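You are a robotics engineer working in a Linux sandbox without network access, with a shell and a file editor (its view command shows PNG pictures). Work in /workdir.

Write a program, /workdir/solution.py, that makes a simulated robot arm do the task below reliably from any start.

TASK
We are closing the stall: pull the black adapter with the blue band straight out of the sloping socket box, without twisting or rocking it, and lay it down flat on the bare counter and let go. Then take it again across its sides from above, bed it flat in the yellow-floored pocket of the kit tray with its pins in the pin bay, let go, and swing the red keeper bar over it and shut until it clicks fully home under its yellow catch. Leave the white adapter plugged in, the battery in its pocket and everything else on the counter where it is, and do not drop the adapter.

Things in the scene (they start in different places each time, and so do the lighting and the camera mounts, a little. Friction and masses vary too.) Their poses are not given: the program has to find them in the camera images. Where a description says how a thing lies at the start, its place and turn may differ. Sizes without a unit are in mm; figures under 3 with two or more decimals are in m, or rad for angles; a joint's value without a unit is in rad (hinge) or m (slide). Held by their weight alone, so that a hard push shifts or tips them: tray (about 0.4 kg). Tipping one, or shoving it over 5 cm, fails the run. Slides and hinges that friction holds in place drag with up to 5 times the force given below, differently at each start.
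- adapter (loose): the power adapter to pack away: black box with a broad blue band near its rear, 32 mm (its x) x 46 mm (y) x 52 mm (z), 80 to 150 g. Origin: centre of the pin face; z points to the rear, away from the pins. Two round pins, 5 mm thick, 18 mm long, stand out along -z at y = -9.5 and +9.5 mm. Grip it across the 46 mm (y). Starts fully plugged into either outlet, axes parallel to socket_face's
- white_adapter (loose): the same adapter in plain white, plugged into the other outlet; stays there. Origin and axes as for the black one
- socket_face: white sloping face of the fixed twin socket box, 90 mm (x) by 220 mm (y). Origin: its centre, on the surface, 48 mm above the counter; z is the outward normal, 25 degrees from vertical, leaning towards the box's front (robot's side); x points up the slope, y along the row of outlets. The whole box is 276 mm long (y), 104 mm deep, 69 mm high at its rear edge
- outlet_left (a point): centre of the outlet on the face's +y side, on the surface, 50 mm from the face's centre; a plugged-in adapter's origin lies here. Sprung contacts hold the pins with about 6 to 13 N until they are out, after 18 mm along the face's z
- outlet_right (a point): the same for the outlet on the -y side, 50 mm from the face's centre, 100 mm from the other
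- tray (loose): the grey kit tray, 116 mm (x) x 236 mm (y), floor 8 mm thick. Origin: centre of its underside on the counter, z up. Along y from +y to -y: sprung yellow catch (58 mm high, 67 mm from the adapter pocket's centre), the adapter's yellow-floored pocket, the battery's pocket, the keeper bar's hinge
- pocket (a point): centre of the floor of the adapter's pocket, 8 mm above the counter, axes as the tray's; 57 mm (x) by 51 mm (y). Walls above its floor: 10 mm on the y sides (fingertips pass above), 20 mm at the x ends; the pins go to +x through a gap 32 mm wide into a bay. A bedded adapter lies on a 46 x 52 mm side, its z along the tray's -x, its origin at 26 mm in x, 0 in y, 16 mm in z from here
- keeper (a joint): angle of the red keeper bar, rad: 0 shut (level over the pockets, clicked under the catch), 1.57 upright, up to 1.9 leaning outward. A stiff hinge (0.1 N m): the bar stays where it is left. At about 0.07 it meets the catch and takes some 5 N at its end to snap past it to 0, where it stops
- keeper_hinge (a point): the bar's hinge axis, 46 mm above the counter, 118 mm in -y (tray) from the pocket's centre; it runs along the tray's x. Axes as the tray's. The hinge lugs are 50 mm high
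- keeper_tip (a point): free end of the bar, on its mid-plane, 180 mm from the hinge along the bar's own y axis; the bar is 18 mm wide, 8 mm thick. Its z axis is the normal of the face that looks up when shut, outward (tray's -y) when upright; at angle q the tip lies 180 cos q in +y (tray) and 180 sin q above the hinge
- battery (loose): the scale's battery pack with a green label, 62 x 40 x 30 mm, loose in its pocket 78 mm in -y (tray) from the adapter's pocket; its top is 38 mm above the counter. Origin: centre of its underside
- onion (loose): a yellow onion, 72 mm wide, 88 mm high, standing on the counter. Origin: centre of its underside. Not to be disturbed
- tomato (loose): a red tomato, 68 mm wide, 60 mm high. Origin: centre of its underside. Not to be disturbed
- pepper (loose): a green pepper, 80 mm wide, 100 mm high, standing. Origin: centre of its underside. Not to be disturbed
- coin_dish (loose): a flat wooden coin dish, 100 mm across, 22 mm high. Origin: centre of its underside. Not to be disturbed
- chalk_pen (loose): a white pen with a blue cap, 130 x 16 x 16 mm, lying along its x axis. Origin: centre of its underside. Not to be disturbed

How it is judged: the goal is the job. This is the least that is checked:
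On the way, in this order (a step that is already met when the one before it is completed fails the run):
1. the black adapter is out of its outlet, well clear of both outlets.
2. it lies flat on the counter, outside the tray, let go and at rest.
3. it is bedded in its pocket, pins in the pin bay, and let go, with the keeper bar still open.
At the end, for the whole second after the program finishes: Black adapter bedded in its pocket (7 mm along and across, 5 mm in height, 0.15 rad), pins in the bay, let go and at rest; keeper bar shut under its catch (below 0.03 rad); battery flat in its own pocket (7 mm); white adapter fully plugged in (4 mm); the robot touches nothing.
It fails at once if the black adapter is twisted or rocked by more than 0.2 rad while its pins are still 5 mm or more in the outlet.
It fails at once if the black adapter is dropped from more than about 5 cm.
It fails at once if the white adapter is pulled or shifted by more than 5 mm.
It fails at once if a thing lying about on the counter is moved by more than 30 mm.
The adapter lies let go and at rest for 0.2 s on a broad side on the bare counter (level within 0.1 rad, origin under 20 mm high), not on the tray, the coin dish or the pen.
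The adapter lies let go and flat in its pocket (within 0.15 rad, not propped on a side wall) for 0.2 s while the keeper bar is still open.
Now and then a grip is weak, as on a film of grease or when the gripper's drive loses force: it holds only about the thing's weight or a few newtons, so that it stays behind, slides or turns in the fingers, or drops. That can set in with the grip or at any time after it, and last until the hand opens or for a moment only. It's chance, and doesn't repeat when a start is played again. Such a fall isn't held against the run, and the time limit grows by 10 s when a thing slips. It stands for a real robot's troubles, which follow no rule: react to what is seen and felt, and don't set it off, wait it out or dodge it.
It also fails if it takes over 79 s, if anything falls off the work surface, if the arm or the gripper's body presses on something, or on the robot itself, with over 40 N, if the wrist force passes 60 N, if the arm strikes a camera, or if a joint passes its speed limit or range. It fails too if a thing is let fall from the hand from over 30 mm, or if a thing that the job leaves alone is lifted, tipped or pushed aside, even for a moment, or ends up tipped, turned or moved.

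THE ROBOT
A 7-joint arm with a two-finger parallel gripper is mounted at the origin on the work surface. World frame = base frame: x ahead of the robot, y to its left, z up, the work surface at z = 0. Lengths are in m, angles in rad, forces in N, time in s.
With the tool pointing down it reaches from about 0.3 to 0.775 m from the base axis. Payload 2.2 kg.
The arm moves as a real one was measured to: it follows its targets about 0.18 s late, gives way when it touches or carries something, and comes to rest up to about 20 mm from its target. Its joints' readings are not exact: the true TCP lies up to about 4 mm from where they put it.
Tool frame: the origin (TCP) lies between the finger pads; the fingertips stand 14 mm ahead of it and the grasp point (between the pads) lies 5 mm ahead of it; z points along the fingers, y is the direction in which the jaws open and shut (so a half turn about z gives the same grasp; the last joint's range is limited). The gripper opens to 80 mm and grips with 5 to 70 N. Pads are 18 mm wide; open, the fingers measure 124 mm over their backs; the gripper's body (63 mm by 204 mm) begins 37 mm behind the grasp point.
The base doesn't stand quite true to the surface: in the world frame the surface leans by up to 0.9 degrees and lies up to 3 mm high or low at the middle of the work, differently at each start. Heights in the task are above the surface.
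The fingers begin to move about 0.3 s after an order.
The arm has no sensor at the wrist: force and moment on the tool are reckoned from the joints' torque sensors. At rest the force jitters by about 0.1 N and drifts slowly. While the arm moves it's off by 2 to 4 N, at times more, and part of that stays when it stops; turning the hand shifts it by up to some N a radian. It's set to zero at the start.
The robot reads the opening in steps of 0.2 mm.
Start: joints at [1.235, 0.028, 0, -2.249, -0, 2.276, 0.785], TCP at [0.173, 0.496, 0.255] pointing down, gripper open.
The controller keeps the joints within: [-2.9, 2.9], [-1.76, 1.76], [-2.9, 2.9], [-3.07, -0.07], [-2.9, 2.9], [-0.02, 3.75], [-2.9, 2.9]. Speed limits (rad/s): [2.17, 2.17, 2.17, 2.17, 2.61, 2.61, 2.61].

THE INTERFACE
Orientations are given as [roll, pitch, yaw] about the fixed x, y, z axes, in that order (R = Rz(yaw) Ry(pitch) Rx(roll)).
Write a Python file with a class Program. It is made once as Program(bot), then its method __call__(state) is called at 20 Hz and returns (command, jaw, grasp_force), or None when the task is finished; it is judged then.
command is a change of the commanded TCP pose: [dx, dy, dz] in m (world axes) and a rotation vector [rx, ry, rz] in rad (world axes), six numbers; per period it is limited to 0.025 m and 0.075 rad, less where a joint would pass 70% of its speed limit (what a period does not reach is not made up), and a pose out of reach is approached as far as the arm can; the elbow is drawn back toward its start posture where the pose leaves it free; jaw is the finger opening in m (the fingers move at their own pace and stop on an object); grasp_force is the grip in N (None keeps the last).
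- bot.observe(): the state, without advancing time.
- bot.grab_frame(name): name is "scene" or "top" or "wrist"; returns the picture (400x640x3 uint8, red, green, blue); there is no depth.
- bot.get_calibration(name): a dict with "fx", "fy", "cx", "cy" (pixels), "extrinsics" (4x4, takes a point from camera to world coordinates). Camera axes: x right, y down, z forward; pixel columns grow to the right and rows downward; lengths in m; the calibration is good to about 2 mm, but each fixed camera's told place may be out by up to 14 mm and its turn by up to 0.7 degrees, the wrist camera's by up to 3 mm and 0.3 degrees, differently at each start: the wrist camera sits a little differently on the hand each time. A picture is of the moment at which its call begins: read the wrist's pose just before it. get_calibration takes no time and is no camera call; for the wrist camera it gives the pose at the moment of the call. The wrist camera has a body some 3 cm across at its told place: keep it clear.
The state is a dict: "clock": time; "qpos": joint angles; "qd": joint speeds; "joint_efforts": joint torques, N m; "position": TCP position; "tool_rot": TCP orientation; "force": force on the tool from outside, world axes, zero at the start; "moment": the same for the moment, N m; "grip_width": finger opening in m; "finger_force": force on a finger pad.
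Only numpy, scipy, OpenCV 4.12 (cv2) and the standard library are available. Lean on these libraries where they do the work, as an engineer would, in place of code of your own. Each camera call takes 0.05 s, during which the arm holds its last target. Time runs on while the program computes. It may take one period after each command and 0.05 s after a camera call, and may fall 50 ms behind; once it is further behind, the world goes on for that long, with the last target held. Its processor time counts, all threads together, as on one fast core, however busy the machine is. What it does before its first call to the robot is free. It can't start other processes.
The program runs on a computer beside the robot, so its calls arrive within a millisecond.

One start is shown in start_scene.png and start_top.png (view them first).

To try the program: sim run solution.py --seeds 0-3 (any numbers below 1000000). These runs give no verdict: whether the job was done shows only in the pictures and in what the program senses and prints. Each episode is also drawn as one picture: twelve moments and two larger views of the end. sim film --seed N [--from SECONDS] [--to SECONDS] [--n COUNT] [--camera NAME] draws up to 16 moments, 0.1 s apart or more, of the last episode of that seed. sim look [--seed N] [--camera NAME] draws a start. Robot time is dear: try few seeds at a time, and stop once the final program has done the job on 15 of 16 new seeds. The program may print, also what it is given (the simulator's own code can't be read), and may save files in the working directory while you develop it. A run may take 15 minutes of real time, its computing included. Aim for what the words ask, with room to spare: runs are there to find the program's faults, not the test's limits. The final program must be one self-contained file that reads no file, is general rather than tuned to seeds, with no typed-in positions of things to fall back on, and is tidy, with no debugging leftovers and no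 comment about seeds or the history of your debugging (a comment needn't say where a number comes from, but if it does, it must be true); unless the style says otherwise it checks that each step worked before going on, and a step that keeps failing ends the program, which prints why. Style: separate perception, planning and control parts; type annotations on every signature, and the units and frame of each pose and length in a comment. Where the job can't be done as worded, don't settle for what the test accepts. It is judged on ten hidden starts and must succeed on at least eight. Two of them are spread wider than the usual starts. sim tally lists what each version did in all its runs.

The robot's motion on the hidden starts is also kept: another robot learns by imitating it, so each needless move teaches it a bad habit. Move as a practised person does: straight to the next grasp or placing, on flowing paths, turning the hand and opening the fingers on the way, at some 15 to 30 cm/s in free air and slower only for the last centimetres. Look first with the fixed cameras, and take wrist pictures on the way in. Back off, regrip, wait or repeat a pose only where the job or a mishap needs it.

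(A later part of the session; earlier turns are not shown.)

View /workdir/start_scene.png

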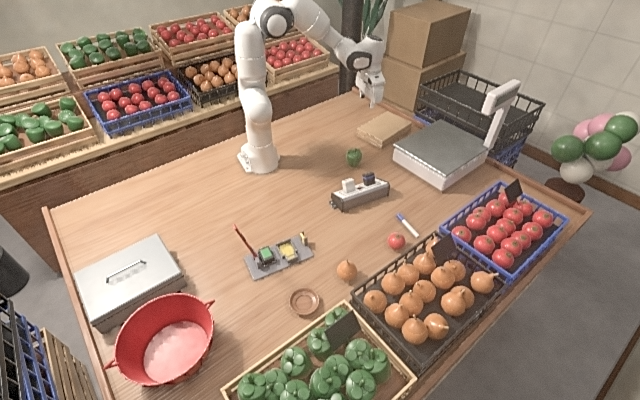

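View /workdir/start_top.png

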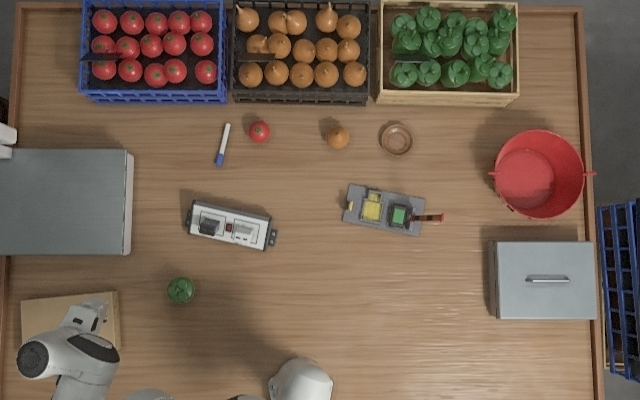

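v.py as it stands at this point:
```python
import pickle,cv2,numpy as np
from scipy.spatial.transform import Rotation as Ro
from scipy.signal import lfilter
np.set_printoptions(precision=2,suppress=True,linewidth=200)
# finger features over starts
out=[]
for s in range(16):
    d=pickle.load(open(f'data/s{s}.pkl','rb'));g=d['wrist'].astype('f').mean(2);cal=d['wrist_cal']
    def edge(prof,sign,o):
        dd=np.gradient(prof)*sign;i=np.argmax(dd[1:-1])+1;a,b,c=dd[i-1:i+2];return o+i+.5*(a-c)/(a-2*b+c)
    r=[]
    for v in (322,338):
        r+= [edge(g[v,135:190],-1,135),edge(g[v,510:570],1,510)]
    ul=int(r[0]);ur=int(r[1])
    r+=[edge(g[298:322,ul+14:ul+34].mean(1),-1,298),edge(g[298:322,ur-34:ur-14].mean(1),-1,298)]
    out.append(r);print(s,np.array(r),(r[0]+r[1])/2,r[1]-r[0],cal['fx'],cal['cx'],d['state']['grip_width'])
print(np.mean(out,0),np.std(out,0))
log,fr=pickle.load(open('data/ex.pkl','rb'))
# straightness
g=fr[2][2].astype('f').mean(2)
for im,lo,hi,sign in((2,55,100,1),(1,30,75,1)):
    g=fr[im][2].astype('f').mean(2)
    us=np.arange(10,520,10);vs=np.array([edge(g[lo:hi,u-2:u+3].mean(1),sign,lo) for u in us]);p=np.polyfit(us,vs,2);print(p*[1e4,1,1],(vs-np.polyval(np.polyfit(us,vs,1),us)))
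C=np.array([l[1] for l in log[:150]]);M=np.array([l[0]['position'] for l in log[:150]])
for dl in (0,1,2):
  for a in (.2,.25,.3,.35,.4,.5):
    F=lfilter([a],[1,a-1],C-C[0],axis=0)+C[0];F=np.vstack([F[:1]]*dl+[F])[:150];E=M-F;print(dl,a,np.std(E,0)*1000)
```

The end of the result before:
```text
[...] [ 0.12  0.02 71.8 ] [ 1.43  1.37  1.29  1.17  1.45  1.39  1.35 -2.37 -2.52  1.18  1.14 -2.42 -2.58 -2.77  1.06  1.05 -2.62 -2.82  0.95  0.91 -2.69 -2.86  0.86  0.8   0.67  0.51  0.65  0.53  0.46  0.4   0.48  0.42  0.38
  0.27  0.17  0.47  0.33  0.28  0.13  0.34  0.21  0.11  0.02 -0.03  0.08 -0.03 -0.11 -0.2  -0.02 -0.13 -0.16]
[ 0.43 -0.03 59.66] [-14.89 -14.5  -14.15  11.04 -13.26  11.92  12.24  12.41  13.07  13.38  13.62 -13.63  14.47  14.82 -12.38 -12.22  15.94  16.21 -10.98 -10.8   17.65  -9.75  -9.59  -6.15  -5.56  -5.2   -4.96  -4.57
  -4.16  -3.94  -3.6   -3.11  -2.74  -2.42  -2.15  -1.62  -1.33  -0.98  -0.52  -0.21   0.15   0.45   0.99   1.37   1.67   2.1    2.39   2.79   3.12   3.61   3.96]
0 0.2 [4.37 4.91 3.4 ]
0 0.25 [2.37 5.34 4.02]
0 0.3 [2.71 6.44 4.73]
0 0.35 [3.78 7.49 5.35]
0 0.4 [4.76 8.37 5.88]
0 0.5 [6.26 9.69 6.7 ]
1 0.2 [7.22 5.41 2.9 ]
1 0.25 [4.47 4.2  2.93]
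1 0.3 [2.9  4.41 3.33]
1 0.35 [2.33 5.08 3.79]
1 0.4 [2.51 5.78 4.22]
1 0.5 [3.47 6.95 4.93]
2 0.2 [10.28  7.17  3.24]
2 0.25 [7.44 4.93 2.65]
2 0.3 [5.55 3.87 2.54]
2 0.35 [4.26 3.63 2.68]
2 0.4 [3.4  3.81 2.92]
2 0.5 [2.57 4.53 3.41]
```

```bash
cd /workdir; mkdir -p src; cat > src/a_head.py <<'E'
"""Unplug the black adapter, lay it on the counter, pack it in the kit tray and shut the keeper bar.

Units: m, rad, N and s; px in pictures. A Pose is a 4x4 matrix that takes points from a thing's own
frame to the world (base) frame, unless a comment names another frame. A Stance is the tool pose as
[x, y, z, yaw, tilt, roll] in the world frame: all angles zero is fingers down and the wrist camera
towards +x, and a positive tilt swings the fingertips towards the camera's side.

Parts: geometry, perception, planning, control, and the job that ties them together.
"""
from __future__ import annotations

from collections import deque
from dataclasses import dataclass
from itertools import product
from typing import Any, Callable, Generator, Iterable, Sequence

import cv2
import numpy as np
from scipy.spatial.transform import Rotation

cv2.setNumThreads(1)

Array = np.ndarray
Pose = np.ndarray
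Stance = np.ndarray
Steps = Generator[None, None, Any]  # a routine that yields once per control period


class JobError(Exception):
    """A step has failed for good; the message says why."""


# ======================================================================================
# Geometry
# ======================================================================================

def shift(x: float = 0.0, y: float = 0.0, z: float = 0.0) -> Pose:
    """Translation by x, y, z (m)."""
    pose = np.eye(4)
    pose[:3, 3] = x, y, z
    return pose


def turn(axes: str, angles: float | Sequence[float]) -> Pose:
    """Rotation by Euler angles (rad), the axes named as in scipy."""
    pose = np.eye(4)
    pose[:3, :3] = Rotation.from_euler(axes, angles).as_matrix()
    return pose


def apply(pose: Pose, points: Array) -> Array:
    """Points (m) taken from the pose's own frame to its parent frame."""
    return np.asarray(points) @ pose[:3, :3].T + pose[:3, 3]


def yaw_of(pose: Pose) -> float:
    """Heading (rad) of a frame whose y axis is about level: zero when y lies along the parent's y."""
    return float(np.arctan2(-pose[0, 1], pose[1, 1]))


def wrap(angle: float) -> float:
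    """The angle (rad) brought into [-pi, pi)."""
    return (angle + np.pi) % (2 * np.pi) - np.pi


def cuboid(low: Sequence[float], high: Sequence[float]) -> Array:
    """The eight corners (m) of an axis-aligned box."""
    return np.array(list(product(*zip(low, high))))


def difference(goal: Pose, start: Pose) -> Array:
    """Shift (m) and rotation vector (rad), in world axes, that take start to goal."""
    return np.r_[goal[:3, 3] - start[:3, 3], Rotation.from_matrix(goal[:3, :3] @ start[:3, :3].T).as_rotvec()]


def displaced(pose: Pose, step: Array) -> Pose:
    """The pose moved by a shift (m) and a rotation vector (rad), in world axes."""
    moved = shift(*(pose[:3, 3] + step[:3]))
    moved[:3, :3] = Rotation.from_rotvec(step[3:]).as_matrix() @ pose[:3, :3]
    return moved


def stance_pose(stance: Stance) -> Pose:
    """Tool pose of a stance."""
    return shift(*stance[:3]) @ turn("ZYX", [stance[3], -stance[4], stance[5] + np.pi])


def pose_stance(pose: Pose) -> Stance:
    """Stance of a tool pose, its yaw wound so that the last joint is nearest to mid-range."""
    yaw, pitch, roll = Rotation.from_matrix(pose[:3, :3]).as_euler("ZYX")
    middle = np.arctan2(pose[1, 3], pose[0, 3]) + np.pi / 4
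    return np.r_[pose[:3, 3], middle + wrap(yaw - middle), -pitch, wrap(roll - np.pi)]


inverse = np.linalg.inv
UP = np.array([0.0, 0.0, 1.0])

# Gripper, tool frame (m).
GRASP_DEPTH = 0.005  # z of the grasp point
TIP_DEPTH = 0.014  # z of the fingertips
TIP_THICKNESS = 0.013  # of one fingertip along y

# Adapter frame: origin in the pin face, z to the rear (m).
ADAPTER_HALF = np.array([0.016, 0.023, 0.026])
ADAPTER_CENTRE = np.array([0.0, 0.0, 0.026])
ADAPTER_CORNERS = cuboid((-0.016, -0.023, 0.0), (0.016, 0.023, 0.052))
PIN_CORNERS = cuboid((-0.0025, -0.012, -0.018), (0.0025, 0.012, 0.0))
PIN_LENGTH = 0.018
# The adapter lying flat, in a level frame under its centre whose x points the way of the pins.
LYING = shift(0.026, 0.0, 0.016) @ turn("y", -np.pi / 2)

# Socket box: its face frame, in a level frame on the counter under the face's centre (m).
FACE_SLOPE = np.radians(25.0)
FACE = shift(z=0.048) @ turn("y", -FACE_SLOPE)
OUTLET_SPACING = 0.050  # of each outlet from the face's centre, along y

# Tray, pocket frame: origin in the middle of the adapter pocket's floor, axes as the tray's (m).
FLOOR_HEIGHT = 0.008  # above the counter
TRAY_LOW, TRAY_HIGH = np.array([-0.045, -0.153]), np.array([0.071, 0.083])  # x, y of its outline
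HINGE = np.array([0.0, -0.118, 0.038])
BAR_LENGTH = 0.180
BAR_HALF_THICKNESS = 0.004
CATCH_CORNERS = cuboid((-0.019, 0.062, 0.0), (0.019, 0.081, 0.050))


def bar_frame(angle: float) -> Pose:
    """The keeper bar's frame (origin on the hinge, y along the bar) in the pocket frame; angle in rad."""
    return shift(*HINGE) @ turn("x", angle)


def bar_corners(angle: float) -> Array:
    """Corners (m, pocket frame) of the keeper bar at the given angle (rad)."""
    return apply(bar_frame(angle), cuboid((-0.009, 0.0, -BAR_HALF_THICKNESS), (0.009, BAR_LENGTH, BAR_HALF_THICKNESS)))


E
cat > src/b_perc.py <<'E'
# ======================================================================================
# Perception
# ======================================================================================

BRIGHT, BLUE, YELLOW = range(3)  # feature channels
RGB_TO_FEATURES = np.array([[1 / 3, 1 / 3, 1 / 3], [-1, 0, 1], [0, 1, -1]], np.float32)


class View:
    """A picture with its pinhole camera, and a mask of what stands in front of the things sought."""

    def __init__(self, rgb: Array, calibration: dict[str, Any], camera: Pose) -> None:
        self.rgb = rgb
        self.camera = camera  # camera frame to world
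        self.focal = np.array([calibration["fx"], calibration["fy"]])  # px
        self.centre = np.array([calibration["cx"], calibration["cy"]])  # px
        self.features = cv2.GaussianBlur(cv2.transform(rgb.astype(np.float32), RGB_TO_FEATURES), (5, 5), 0.8)
        self.hidden = np.zeros(rgb.shape[:2], np.uint8)

    def project(self, points: Array) -> Array:
        """Pixels of world points (m)."""
        local = (points - self.camera[:3, 3]) @ self.camera[:3, :3]
        return local[..., :2] / np.maximum(local[..., 2:], 0.01) * self.focal + self.centre

    def back_project(self, pixel: Array, height: float) -> Array:
        """World point (m) seen at a pixel, given its world z (m)."""
        ray = self.camera[:3, :3] @ np.r_[(pixel - self.centre) / self.focal, 1.0]
        return self.camera[:3, 3] + ray * (height - self.camera[2, 3]) / ray[2]

    def masked(self, solids: Iterable[Array]) -> Array:
        """The hidden mask with convex solids added, each given by its world corners (m)."""
        mask = self.hidden.copy()
        for corners in solids:
            hull = cv2.convexHull(np.round(self.project(corners)).astype(np.int32))
            cv2.fillConvexPoly(mask, hull, 1)
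            cv2.polylines(mask, [hull], True, 1, 7)
        return mask

    def plan_view(self, frame: Pose, xs: Array, ys: Array) -> Array:
        """Float RGB picture of a frame's xy plane, rows at xs and columns at ys (m, in that frame)."""
        rows, columns = xs[1] - xs[0], ys[1] - ys[0]
        to_plane = np.array([[0, rows, xs[0]], [columns, 0, ys[0]], [0, 0, 0], [0, 0, 1]])
        intrinsics = np.array([[self.focal[0], 0, self.centre[0]], [0, self.focal[1], self.centre[1]], [0, 0, 1]])
        homography = intrinsics @ (inverse(self.camera) @ frame)[:3] @ to_plane
        return cv2.warpPerspective(self.rgb, homography, (len(ys), len(xs)), borderMode=cv2.BORDER_REPLICATE,
                                   flags=cv2.INTER_LINEAR | cv2.WARP_INVERSE_MAP).astype(np.float32)


def sample(image: Array, pixels: Array, outside: float = 0.0) -> Array:
    """Bilinear samples of an image at a two-dimensional table of pixels."""
    return cv2.remap(image, pixels.astype(np.float32), None, cv2.INTER_LINEAR, borderValue=(outside,) * 4)


# ---- Edge models: one row per sample point, in the thing's own frame ----

EDGE = np.dtype([
    ("point", float, 3),  # m
    ("face", float, 3),  # normal of the face that the edge bounds; it must look at the camera
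    ("out", float, 3),  # direction in that face, across the edge and away from the face
    ("radius", float),  # m, of a rounded edge whose axis passes through the point
    ("channel", int),
    ("sign", float),  # +1 where the channel is higher on the face than beyond the edge
    ("outline", bool),  # seen only while the direction "out" points away from the camera
])


def edge(start: Sequence[float], end: Sequence[float], face: Sequence[float], out: Sequence[float], channel: int,
         sign: float, spacing: float, outline: bool = False, radius: float = 0.0) -> Array:
    """Sample points, about spacing (m) apart, on the straight edge from start to end (m)."""
    count = max(2, round(np.linalg.norm(np.subtract(end, start)) / spacing))
    points = np.linspace(start, end, 2 * count + 1)[1::2]
    return np.array([(point, face, out, radius, channel, sign, outline) for point in points], EDGE)


def rectangle(low: Sequence[float], high: Sequence[float], z: float, channel: int, sign: float, spacing: float,
              outline: bool = False) -> Array:
    """Edges of a rectangle in the plane at height z, from its low to its high corner (m)."""
    (x0, y0), (x1, y1) = low, high
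    sides = [((x0, y0), (x0, y1), (-1, 0)), ((x1, y0), (x1, y1), (1, 0)),
             ((x0, y0), (x1, y0), (0, -1)), ((x0, y1), (x1, y1), (0, 1))]
    return np.concatenate([edge((*a, z), (*b, z), UP, (*out, 0), channel, sign, spacing, outline)
                           for a, b, out in sides])


def socket_edges() -> Array:
    """The white face, the grey frames of the outlets and the switch's bezel, in the face frame."""
    parts = [rectangle((-0.045, -0.109), (0.045, 0.109), 0.0, BRIGHT, 1, 0.006),
             rectangle((-0.013, -0.0085), (0.013, 0.0085), 0.0005, BRIGHT, -1, 0.006)]
    for y in (-OUTLET_SPACING, OUTLET_SPACING):
        parts.append(rectangle((-0.032, y - 0.038), (0.032, y + 0.038), 0.0003, BRIGHT, -1, 0.006))
    return np.concatenate(parts)


def adapter_edges(spacing: float) -> Array:
    """The dark body's outline and the borders of the blue band, in the adapter frame."""
    radius = 0.003
    core = ADAPTER_HALF - radius
    directions = [sign * axis for axis in np.eye(3) for sign in (-1, 1)]
    parts = []
    for face, out in product(directions, directions):
        if face @ out != 0:
            continue
        along = np.cross(face, out) * core
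        middle = ADAPTER_CENTRE + (face + out) * core
        parts.append(edge(middle - along, middle + along, face, out, BRIGHT, -1, spacing, True, radius))
        if out[2] != 0:
            middle = face * (ADAPTER_HALF + 0.0003) + UP * (0.0385 + 0.003 * out[2])
            parts.append(edge(middle - along, middle + along, face, out, BLUE, 1, spacing))
    return np.concatenate(parts)


def tray_edges() -> Array:
    """The tray's outline and the borders of the yellow floor, or of the walls that hide them (pocket frame)."""
    parts = [rectangle(TRAY_LOW, TRAY_HIGH, -0.001, BLUE, 1, 0.006)]
    x, y, gap, bay = 0.0285, 0.0255, 0.016, 0.055
    walls = [((-x, -0.022), (-x, 0.022), (-1, 0), 0.020), ((bay, -0.013), (bay, 0.013), (1, 0), 0.020)]
    for side in (-1, 1):
        walls += [((-0.024, side * y), (0.020, side * y), (0, side), 0.010),
                  ((x, side * 0.018), (x, side * 0.024), (1, 0), 0.020),
                  ((0.038, side * gap), (0.050, side * gap), (0, side), 0.020)]
    for a, b, (out_x, out_y), height in walls:
        parts.append(edge((*a, 0), (*b, 0), UP, (out_x, out_y, 0), YELLOW, 1, 0.002, True))
        parts.append(edge((*a, height), (*b, height), UP, (-out_x, -out_y, 0), YELLOW, -1, 0.002, True))
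    return np.concatenate(parts)


def finger_edges(opening: float) -> Array:
    """The black pads' front faces against the white fingers and the counter, tool frame; opening in m."""
    parts = []
    for side in (-1, 1):
        inner, outer = side * (opening / 2 + 0.002), side * (opening / 2 + 0.0085)
        parts.append(edge((0.009, outer, 0.0), (0.009, outer, 0.012), (1, 0, 0), (0, side, 0), BRIGHT, -1, 0.0007))
        parts.append(edge((0.009, inner, TIP_DEPTH), (0.009, outer, TIP_DEPTH), (1, 0, 0), UP, BRIGHT, -1, 0.0007))
    return np.concatenate(parts)


def finger_solids(tool: Pose, opening: float) -> list[Array]:
    """World corners (m) of the two fingers."""
    solids = []
    for side in (-1, 1):
        pad = side * (opening / 2 - 0.001)
        tip = cuboid((-0.009, pad, -0.004), (0.009, pad + side * 0.015, TIP_DEPTH))
        root = cuboid((-0.012, pad, -0.035), (0.012, pad + side * 0.027, -0.025))
        solids.append(apply(tool, np.vstack([tip, root])))
    return solids


SOCKET_EDGES = socket_edges()
TRAY_EDGES = tray_edges()
ADAPTER_EDGES = adapter_edges(0.002)
COARSE_ADAPTER_EDGES = adapter_edges(0.011)


# ---- Fitting edge models to a view ----

@dataclass
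class Fit:
    """Result of fitting a model."""
    pose: Pose
    support: float  # share of the model's visible edge points that were found in the picture
    count: int  # number of those found


def lay_out(view: View, edges: Array, poses: Array) -> tuple[Array, Array, Array, Array]:
    """For each pose and edge point: its pixel, the outward normal in the picture, whether it faces the camera,
    and how far (px) it moves along that normal per m and rad of the pose's motion in its own frame."""
    local = inverse(poses) @ view.camera
    axes = local[:, :3, :3]
    to_eye = local[:, None, :3, 3] - edges["point"]
    facing, behind = (to_eye * edges["face"]).sum(-1), (to_eye * edges["out"]).sum(-1)
    across = facing[..., None] * edges["out"] - behind[..., None] * edges["face"]
    across /= np.linalg.norm(across, axis=-1, keepdims=True) + 1e-12
    seen = (across * edges["radius"][:, None] - to_eye) @ axes
    depth = np.maximum(seen[..., 2:], 0.01)
    normals = (across @ axes)[..., :2]
    length = np.linalg.norm(normals, axis=-1, keepdims=True) + 1e-12
    visible = (facing > 0) & ((behind < 0) | ~edges["outline"]) & (seen[..., 2] > 0.02)
    motion = across * view.focal[0] / (depth * length)
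    return seen[..., :2] / depth * view.focal + view.centre, normals / length, visible, motion


def contrast(view: View, edges: Array, poses: Array, span: float, hidden: Array) -> Array:
    """Score (-1 to 1) of each pose: how well the colours span px either side of its edges fit the model."""
    pixels, normals, visible, _ = lay_out(view, edges, poses)
    visible &= sample(hidden, pixels, 1) == 0
    step = sample(view.features, pixels - span * normals) - sample(view.features, pixels + span * normals)
    step = step[:, np.arange(len(edges)), edges["channel"]] * edges["sign"]
    return (np.tanh(step / 25) * visible).sum(1) / (visible.sum(1) + 0.05 * len(edges))


def refine(view: View, edges: Array, guess: Pose, doubt: Sequence[float], reach: int, hidden: Array) -> Fit:
    """Robust fit of an edge model that starts within reach px of its place in the picture.

    doubt is the guess's standard deviation along (m) and about (rad) its own x, y and z.
    """
    prior = np.diag(1 / np.square(doubt))
    index = np.arange(len(edges))
    pose, moved = guess, np.zeros(6)
    for span in (reach, reach, max(3, reach // 2), 3, 3):
        pixels, normals, visible, motion = (part[0] for part in lay_out(view, edges, pose[None]))
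        offsets = np.arange(-span - 2, span + 3.0)
        scan = pixels[:, None] + normals[:, None] * offsets[:, None]
        visible &= ~sample(hidden, scan[:, span - 1:span + 6], 1).any(1)
        profile = sample(view.features, scan)[index, :, edges["channel"]] * edges["sign"][:, None]
        slope = (profile[:, :-2] - profile[:, 2:]) / 2
        peak = 1 + np.argmax(slope[:, 1:-1] * np.exp(-0.5 * (offsets[2:-2] / span) ** 2), axis=1)
        before, top, after = (slope[index, peak + k] for k in (-1, 0, 1))
        found = visible & (top > 3.0) & (top >= before) & (top >= after)
        miss = offsets[peak + 1] + 0.5 * (after - before) / np.maximum(2 * top - before - after, 1e-3)
        jacobian = np.hstack([motion, np.cross(edges["point"], motion)])[found]
        step = np.zeros(6)
        for scale in (span, span / 2, span / 4):
            weight = 0.5 / (1 + ((miss[found] - jacobian @ step) / scale) ** 2)
            step = np.linalg.solve(jacobian.T * weight @ jacobian + prior,
                                   jacobian.T @ (weight * miss[found]) - prior @ moved)
        moved += step
        pose = pose @ displaced(np.eye(4), step)
    count = int((np.abs(miss[found] - jacobian @ step) < 1.5).sum())
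    return Fit(pose, count / max(int(visible.sum()), 1), count)


def slide_search(view: View, edges: Array, guess: Pose, radius: float, hidden: Array) -> Pose:
    """The best of the guess's level shifts of up to radius (m) in world x and y."""
    offsets = np.arange(-radius, radius + 1e-6, 0.004)
    poses = np.repeat(guess[None], len(offsets) ** 2, axis=0)
    poses[:, :2, 3] += list(product(offsets, offsets))
    span = 0.003 * view.focal[0] / np.linalg.norm(guess[:3, 3] - view.camera[:3, 3])
    return poses[np.argmax(contrast(view, edges[::3], poses, span, hidden))]


def calibrate_hand_camera(view: View, tool: Pose, opening: float) -> Pose:
    """The wrist camera's pose in the tool frame, its place corrected by where it sees the fingers."""
    fit = refine(view, finger_edges(opening), tool, (0.003,) * 3 + (1e-4,) * 3, 14, view.hidden)
    return inverse(fit.pose if fit.support > 0.6 else tool) @ view.camera


# ---- The survey with the top camera ----

CELL = 0.004  # m, side of a cell of the plan views
COUNTER_XS = np.arange(0.16, 0.86, CELL)  # m, world: the part of the counter within the arm's reach
COUNTER_YS = np.arange(-0.60, 0.60, CELL)
Patch = tuple[float, float, float, float, tuple[int, int, int]]  # x from, x to, y from, y to (m), RGB

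TRAY_PATCHES: list[Patch] = [
    (TRAY_LOW[0], TRAY_HIGH[0], TRAY_LOW[1], TRAY_HIGH[1], (125, 125, 125)),
    (-0.028, 0.028, -0.025, 0.025, (190, 180, 90)), (0.032, 0.055, -0.016, 0.016, (160, 150, 75)),
    (-0.031, 0.031, -0.102, -0.058, (50, 50, 50)), (-0.022, 0.022, -0.095, -0.065, (90, 165, 100)),
    (-0.012, 0.012, 0.063, 0.074, (190, 180, 90))]


def socket_patches(side: int) -> list[Patch]:
    """Plan of the socket box about its face's centre, the black adapter on the given side (+1 is +y)."""
    y = side * OUTLET_SPACING
    return [(-0.046, 0.058, -0.118, 0.118, (70, 70, 70)), (-0.041, 0.041, -0.109, 0.109, (220, 220, 215)),
            (-0.010, 0.010, -0.007, 0.007, (190, 80, 80)), (-0.034, 0.014, y - 0.023, y + 0.023, (60, 60, 68))]


def opponent_colours(rgb: Array) -> Array:
    """Brightness, weighted down as it varies with the light, and two colour differences."""
    return cv2.transform(rgb, np.array([[0.15, 0.15, 0.15], [1, -1, 0], [0, 1, -1]], np.float32))


def match_plans(view: View, plans: list[list[Patch]], height: float) -> tuple[int, Pose, float]:
    """Which plan shows best in the plane at world z = height (m), its frame on the counter, and the correlation."""
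    middle = shift(COUNTER_XS.mean(), 0.0, height)
    xs, ys = np.arange(-0.33, 0.33, CELL), np.arange(-0.56, 0.56, CELL)
    wood = np.median(view.plan_view(middle, xs, ys)[::4, ::4], axis=(0, 1))
    origin = np.array(plans[0][0][:4:2]) - 0.016
    fine = CELL / 4
    shape = 4 * np.round((np.array(plans[0][0][1:4:2]) + 0.016 - origin) / CELL).astype(int)
    templates = []
    for plan in plans:
        canvas = np.full((*shape, 3), wood, np.float32)
        for x0, x1, y0, y1, colour in plan:
            (top, left), (bottom, right) = np.round(([(x0, y0), (x1, y1)] - origin) / fine).astype(int)
            canvas[top:bottom, left:right] = colour
        templates.append(opponent_colours(cv2.resize(canvas, None, fx=0.25, fy=0.25, interpolation=cv2.INTER_AREA)))

    def match(yaw: float) -> tuple[float, float, int, Pose]:
        frame = middle @ turn("z", yaw)
        image = opponent_colours(view.plan_view(frame, xs, ys))
        peaks = [cv2.minMaxLoc(cv2.matchTemplate(image, each, cv2.TM_CCOEFF_NORMED))[1::2] for each in templates]
        which = int(np.argmax([peak[0] for peak in peaks]))
        score, (column, row) = peaks[which]
        return score, yaw, which, frame @ shift(*(np.array([xs[row], ys[column]]) - CELL / 2 - origin), -height)

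    best = max((match(yaw) for yaw in np.arange(-1.0, 1.01, 0.2)), key=lambda result: result[0])
    for step in (0.08, 0.04):
        best = max(best, match(best[1] - step), match(best[1] + step), key=lambda result: result[0])
    return best[2], best[3], best[0]


def keeper_angle(view: View, pocket: Pose) -> float:
    """The keeper bar's angle (rad): that at which its outline holds the most red and the least else."""
    rgb = view.rgb.astype(np.float32)
    red = np.clip(((rgb[..., 0] - rgb[..., 1]) - 1.5 * np.abs(rgb[..., 1] - rgb[..., 2]) - 8) / 20, -0.3, 1)
    angles = np.arange(1.2, 2.0, 0.015)
    scores = []
    for angle in angles:
        mask = np.zeros_like(view.hidden)
        hull = cv2.convexHull(np.round(16 * view.project(apply(pocket, bar_corners(angle)))).astype(np.int32))
        cv2.fillConvexPoly(mask, hull, 1, shift=4)
        scores.append(red[mask > 0].sum())
    return float(angles[np.argmax(scores)])


def clutter_map(view: View) -> Array:
    """Cells of the counter's grid that hold anything but smooth wood."""
    plan = cv2.GaussianBlur(view.plan_view(shift(z=0.02), COUNTER_XS, COUNTER_YS), (3, 3), 0.7) + 10
    colour = plan / plan.sum(2, keepdims=True)
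    odd = np.linalg.norm(colour - np.median(colour[::4, ::4], axis=(0, 1)), axis=2) > 0.06
    shade = np.log(plan.sum(2))
    sharp = cv2.morphologyEx(shade, cv2.MORPH_GRADIENT, np.ones((3, 3), np.uint8)) > 0.2
    marked = cv2.morphologyEx((odd | sharp).astype(np.uint8), cv2.MORPH_CLOSE, np.ones((7, 7), np.uint8))
    return cv2.morphologyEx(marked, cv2.MORPH_OPEN, np.ones((3, 3), np.uint8)) > 0


@dataclass
class Scene:
    """What is known of the counter; poses in the world frame."""
    face: Pose  # of the socket box
    side: int  # +1 if the black adapter starts in the outlet on the +y side, else -1
    pocket: Pose
    keeper: float  # rad
    clutter: Array  # on the grid COUNTER_XS by COUNTER_YS
    drift: Array  # m, world: what must be added to a place seen by the top camera

    def outlet(self, side: int) -> Pose:
        """Pose of an adapter that is plugged in on the given side."""
        return self.face @ shift(y=side * OUTLET_SPACING)

    def plugged_solids(self) -> list[Array]:
        """World corners (m) of both adapters while plugged in."""
        return [apply(self.outlet(side), ADAPTER_CORNERS) for side in (-1, 1)]


def survey(view: View) -> Scene:
    """Find the socket box, the tray, the keeper bar and the clutter in a picture from the top camera."""
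    which, box, box_score = match_plans(view, [socket_patches(-1), socket_patches(1)], FACE[2, 3])
    _, tray, tray_score = match_plans(view, [TRAY_PATCHES], FLOOR_HEIGHT)
    if min(box_score, tray_score) < 0.45:
        raise JobError("the top camera does not show both the socket box and the tray")
    level = (0.004, 0.004, 1e-4, 1e-4, 1e-4, 0.05)
    pocket = refine(view, TRAY_EDGES, tray @ shift(z=FLOOR_HEIGHT), level, 3, view.hidden).pose
    return Scene(box @ FACE, 2 * which - 1, pocket, keeper_angle(view, pocket), clutter_map(view), np.zeros(3))


E
cat src/a_head.py src/b_perc.py > perc.py
cat > dv.py <<'E'
import numpy as np,cv2
def draw(S,view,items,crop=None,sc=2,hidden=None):
    im=cv2.resize(view.rgb[:,:,::-1],None,fx=sc,fy=sc,interpolation=cv2.INTER_CUBIC)
    for edges,pose,col in items:
        px,n,vis,_=[a[0] for a in S.lay_out(view,edges,pose[None])]
        if hidden is not None: vis&=S.sample(hidden,px[None],1)[0]==0
        for p in px[vis]: cv2.circle(im,tuple(np.round(((p+.5)*sc-.5)*16).astype(int)),16,col,-1,cv2.LINE_AA,4)
    if crop: im=im[crop[1]*sc:crop[3]*sc,crop[0]*sc:crop[2]*sc]
    return im
def grid(L,n):
    L=L+[np.zeros_like(L[0])]*(-len(L)%n);return np.vstack([np.hstack(L[i:i+n]) for i in range(0,len(L),n)])
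E
cat > t1.py <<'E'
import pickle,time,perc as S
from perc import *
from dv import *
np.set_printoptions(precision=1,suppress=True,linewidth=200)
A=[];B=[];F=[];D=[]
for s in range(16):
    d=pickle.load(open(f'data/s{s}.pkl','rb'));t=time.process_time()
    v=View(d['top'],d['top_cal'],d['top_cal']['extrinsics']);sc=survey(v);t=time.process_time()-t
    st=d['state'];tool=shift(*st['position'])@turn('xyz',st['tool_rot']);w=View(d['wrist'],d['wrist_cal'],d['wrist_cal']['extrinsics'])
    f=refine(w,finger_edges(st['grip_width']),tool,(0.003,)*3+(1e-4,)*3,14,w.hidden);D.append((inverse(tool)@f.pose)[:3,3]*1000)
    print(s,'%.2f'%t,sc.face[:2,3]*1000,'%.2f'%yaw_of(sc.face),sc.side,sc.pocket[:2,3]*1000,'%.2f q=%.2f'%(yaw_of(sc.pocket),sc.keeper),'%.2f %.2f'%(match_plans(v,[socket_patches(-1),socket_patches(1)],.048)[2],match_plans(v,[TRAY_PATCHES],.008)[2]),D[-1],round(f.support,2))
    im=draw(S,v,[(SOCKET_EDGES[::2],sc.face,(0,0,255)),(TRAY_EDGES[::2],sc.pocket,(255,0,0))])
    cv2.circle(im,tuple((v.project(apply(sc.pocket@bar_frame(sc.keeper),[0,.18,0]))*2+.5).astype(int)),3,(0,255,0),-1)
    A.append(im[260:560,280:980])
    p=v.plan_view(shift(z=.02),COUNTER_XS,COUNTER_YS)[:,:,::-1].copy();p[sc.clutter,0]=255;B.append(cv2.resize(p[::-1,::-1].astype('u1'),None,fx=1.4,fy=1.4))
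    F.append(draw(S,w,[(finger_edges(st['grip_width'])[::3],f.pose,(0,0,255))],(120,290,580,360),2))
print(np.mean(D,0),np.std(D,0))
cv2.imwrite('m.png',grid(A[:15],3));cv2.imwrite('m2.png',grid(B,4));cv2.imwrite('m3.png',grid(F,2))
E
OMP_NUM_THREADS=1 python3 t1.py
```

View /workdir/m.png

View /workdir/m2.png

View /workdir/m3.png

```text
0 0.23 [456.2 307.9] -0.32 -1 [ 409.7 -256.7] 0.21 q=1.47 0.74 0.84 [-1.1  1.2 -5.4] 0.96
1 0.22 [438.  308.7] 0.28 -1 [ 574.5 -242.2] -0.22 q=1.51 0.69 0.84 [-1.  -2.2 -4.9] 0.85
2 0.22 [512.2 328.4] -0.24 -1 [491.7 -90.2] 0.28 q=1.65 0.70 0.79 [-1.8  0.5 -4.3] 1.0
3 0.23 [465.7 206.5] 0.04 -1 [ 559.9 -231.6] -0.13 q=1.84 0.67 0.84 [ 1.   0.4 -5.9] 0.9
4 0.24 [624.4 137.2] -0.28 -1 [ 475.9 -183.2] 0.26 q=1.83 0.77 0.84 [ 1.   0.2 -2.2] 1.0
5 0.24 [530.1 166.6] -0.12 1 [ 478.5 -256.5] -0.08 q=1.53 0.78 0.86 [ 2.3  0.7 -3. ] 0.96
6 0.24 [469.2 292. ] -0.08 1 [ 434.7 -121.1] -0.27 q=1.44 0.78 0.86 [ 0.5  1.1 -6.6] 0.94
7 0.25 [566.3 172.9] -0.16 -1 [ 442.6 -285.9] 0.30 q=1.48 0.69 0.85 [ 0.4 -0.8 -4.9] 0.83
8 0.25 [505.2 230.5] 0.16 1 [ 476.4 -153.4] -0.16 q=1.48 0.75 0.84 [-0.7 -1.4 -4.4] 0.83
9 0.24 [607.5 174.1] 0.16 1 [613.1 -98.3] -0.13 q=1.74 0.71 0.84 [ 0.4  1.1 -5.5] 1.0
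10 0.24 [547.5 253.9] -0.24 -1 [464.8 -90.5] -0.23 q=1.80 0.75 0.85 [-1.3 -1.6 -3.3] 0.88
11 0.24 [520.6 137.9] -0.28 1 [ 538.2 -211. ] 0.10 q=1.48 0.76 0.84 [-1.9  0.7 -3.7] 0.94
12 0.25 [520.2 311.8] -0.20 -1 [ 422.6 -256. ] -0.03 q=1.84 0.75 0.80 [ 1.5  0.  -6.4] 1.0
13 0.24 [554.1 232.1] -0.12 -1 [ 543.2 -235.2] 0.00 q=1.77 0.73 0.83 [ 0.4  1.5 -5.9] 0.96
14 0.24 [449.7 179.3] 0.24 1 [ 593.7 -120.4] -0.16 q=1.81 0.74 0.83 [-0.8  1.  -5.1] 0.94
15 0.24 [511.4 207.1] -0.28 1 [ 437.4 -266.4] -0.07 q=1.83 0.73 0.83 [ 1.2 -2.4 -6.5] 0.94
[ 0.  -0.  -4.9] [1.2 1.2 1.3]
```

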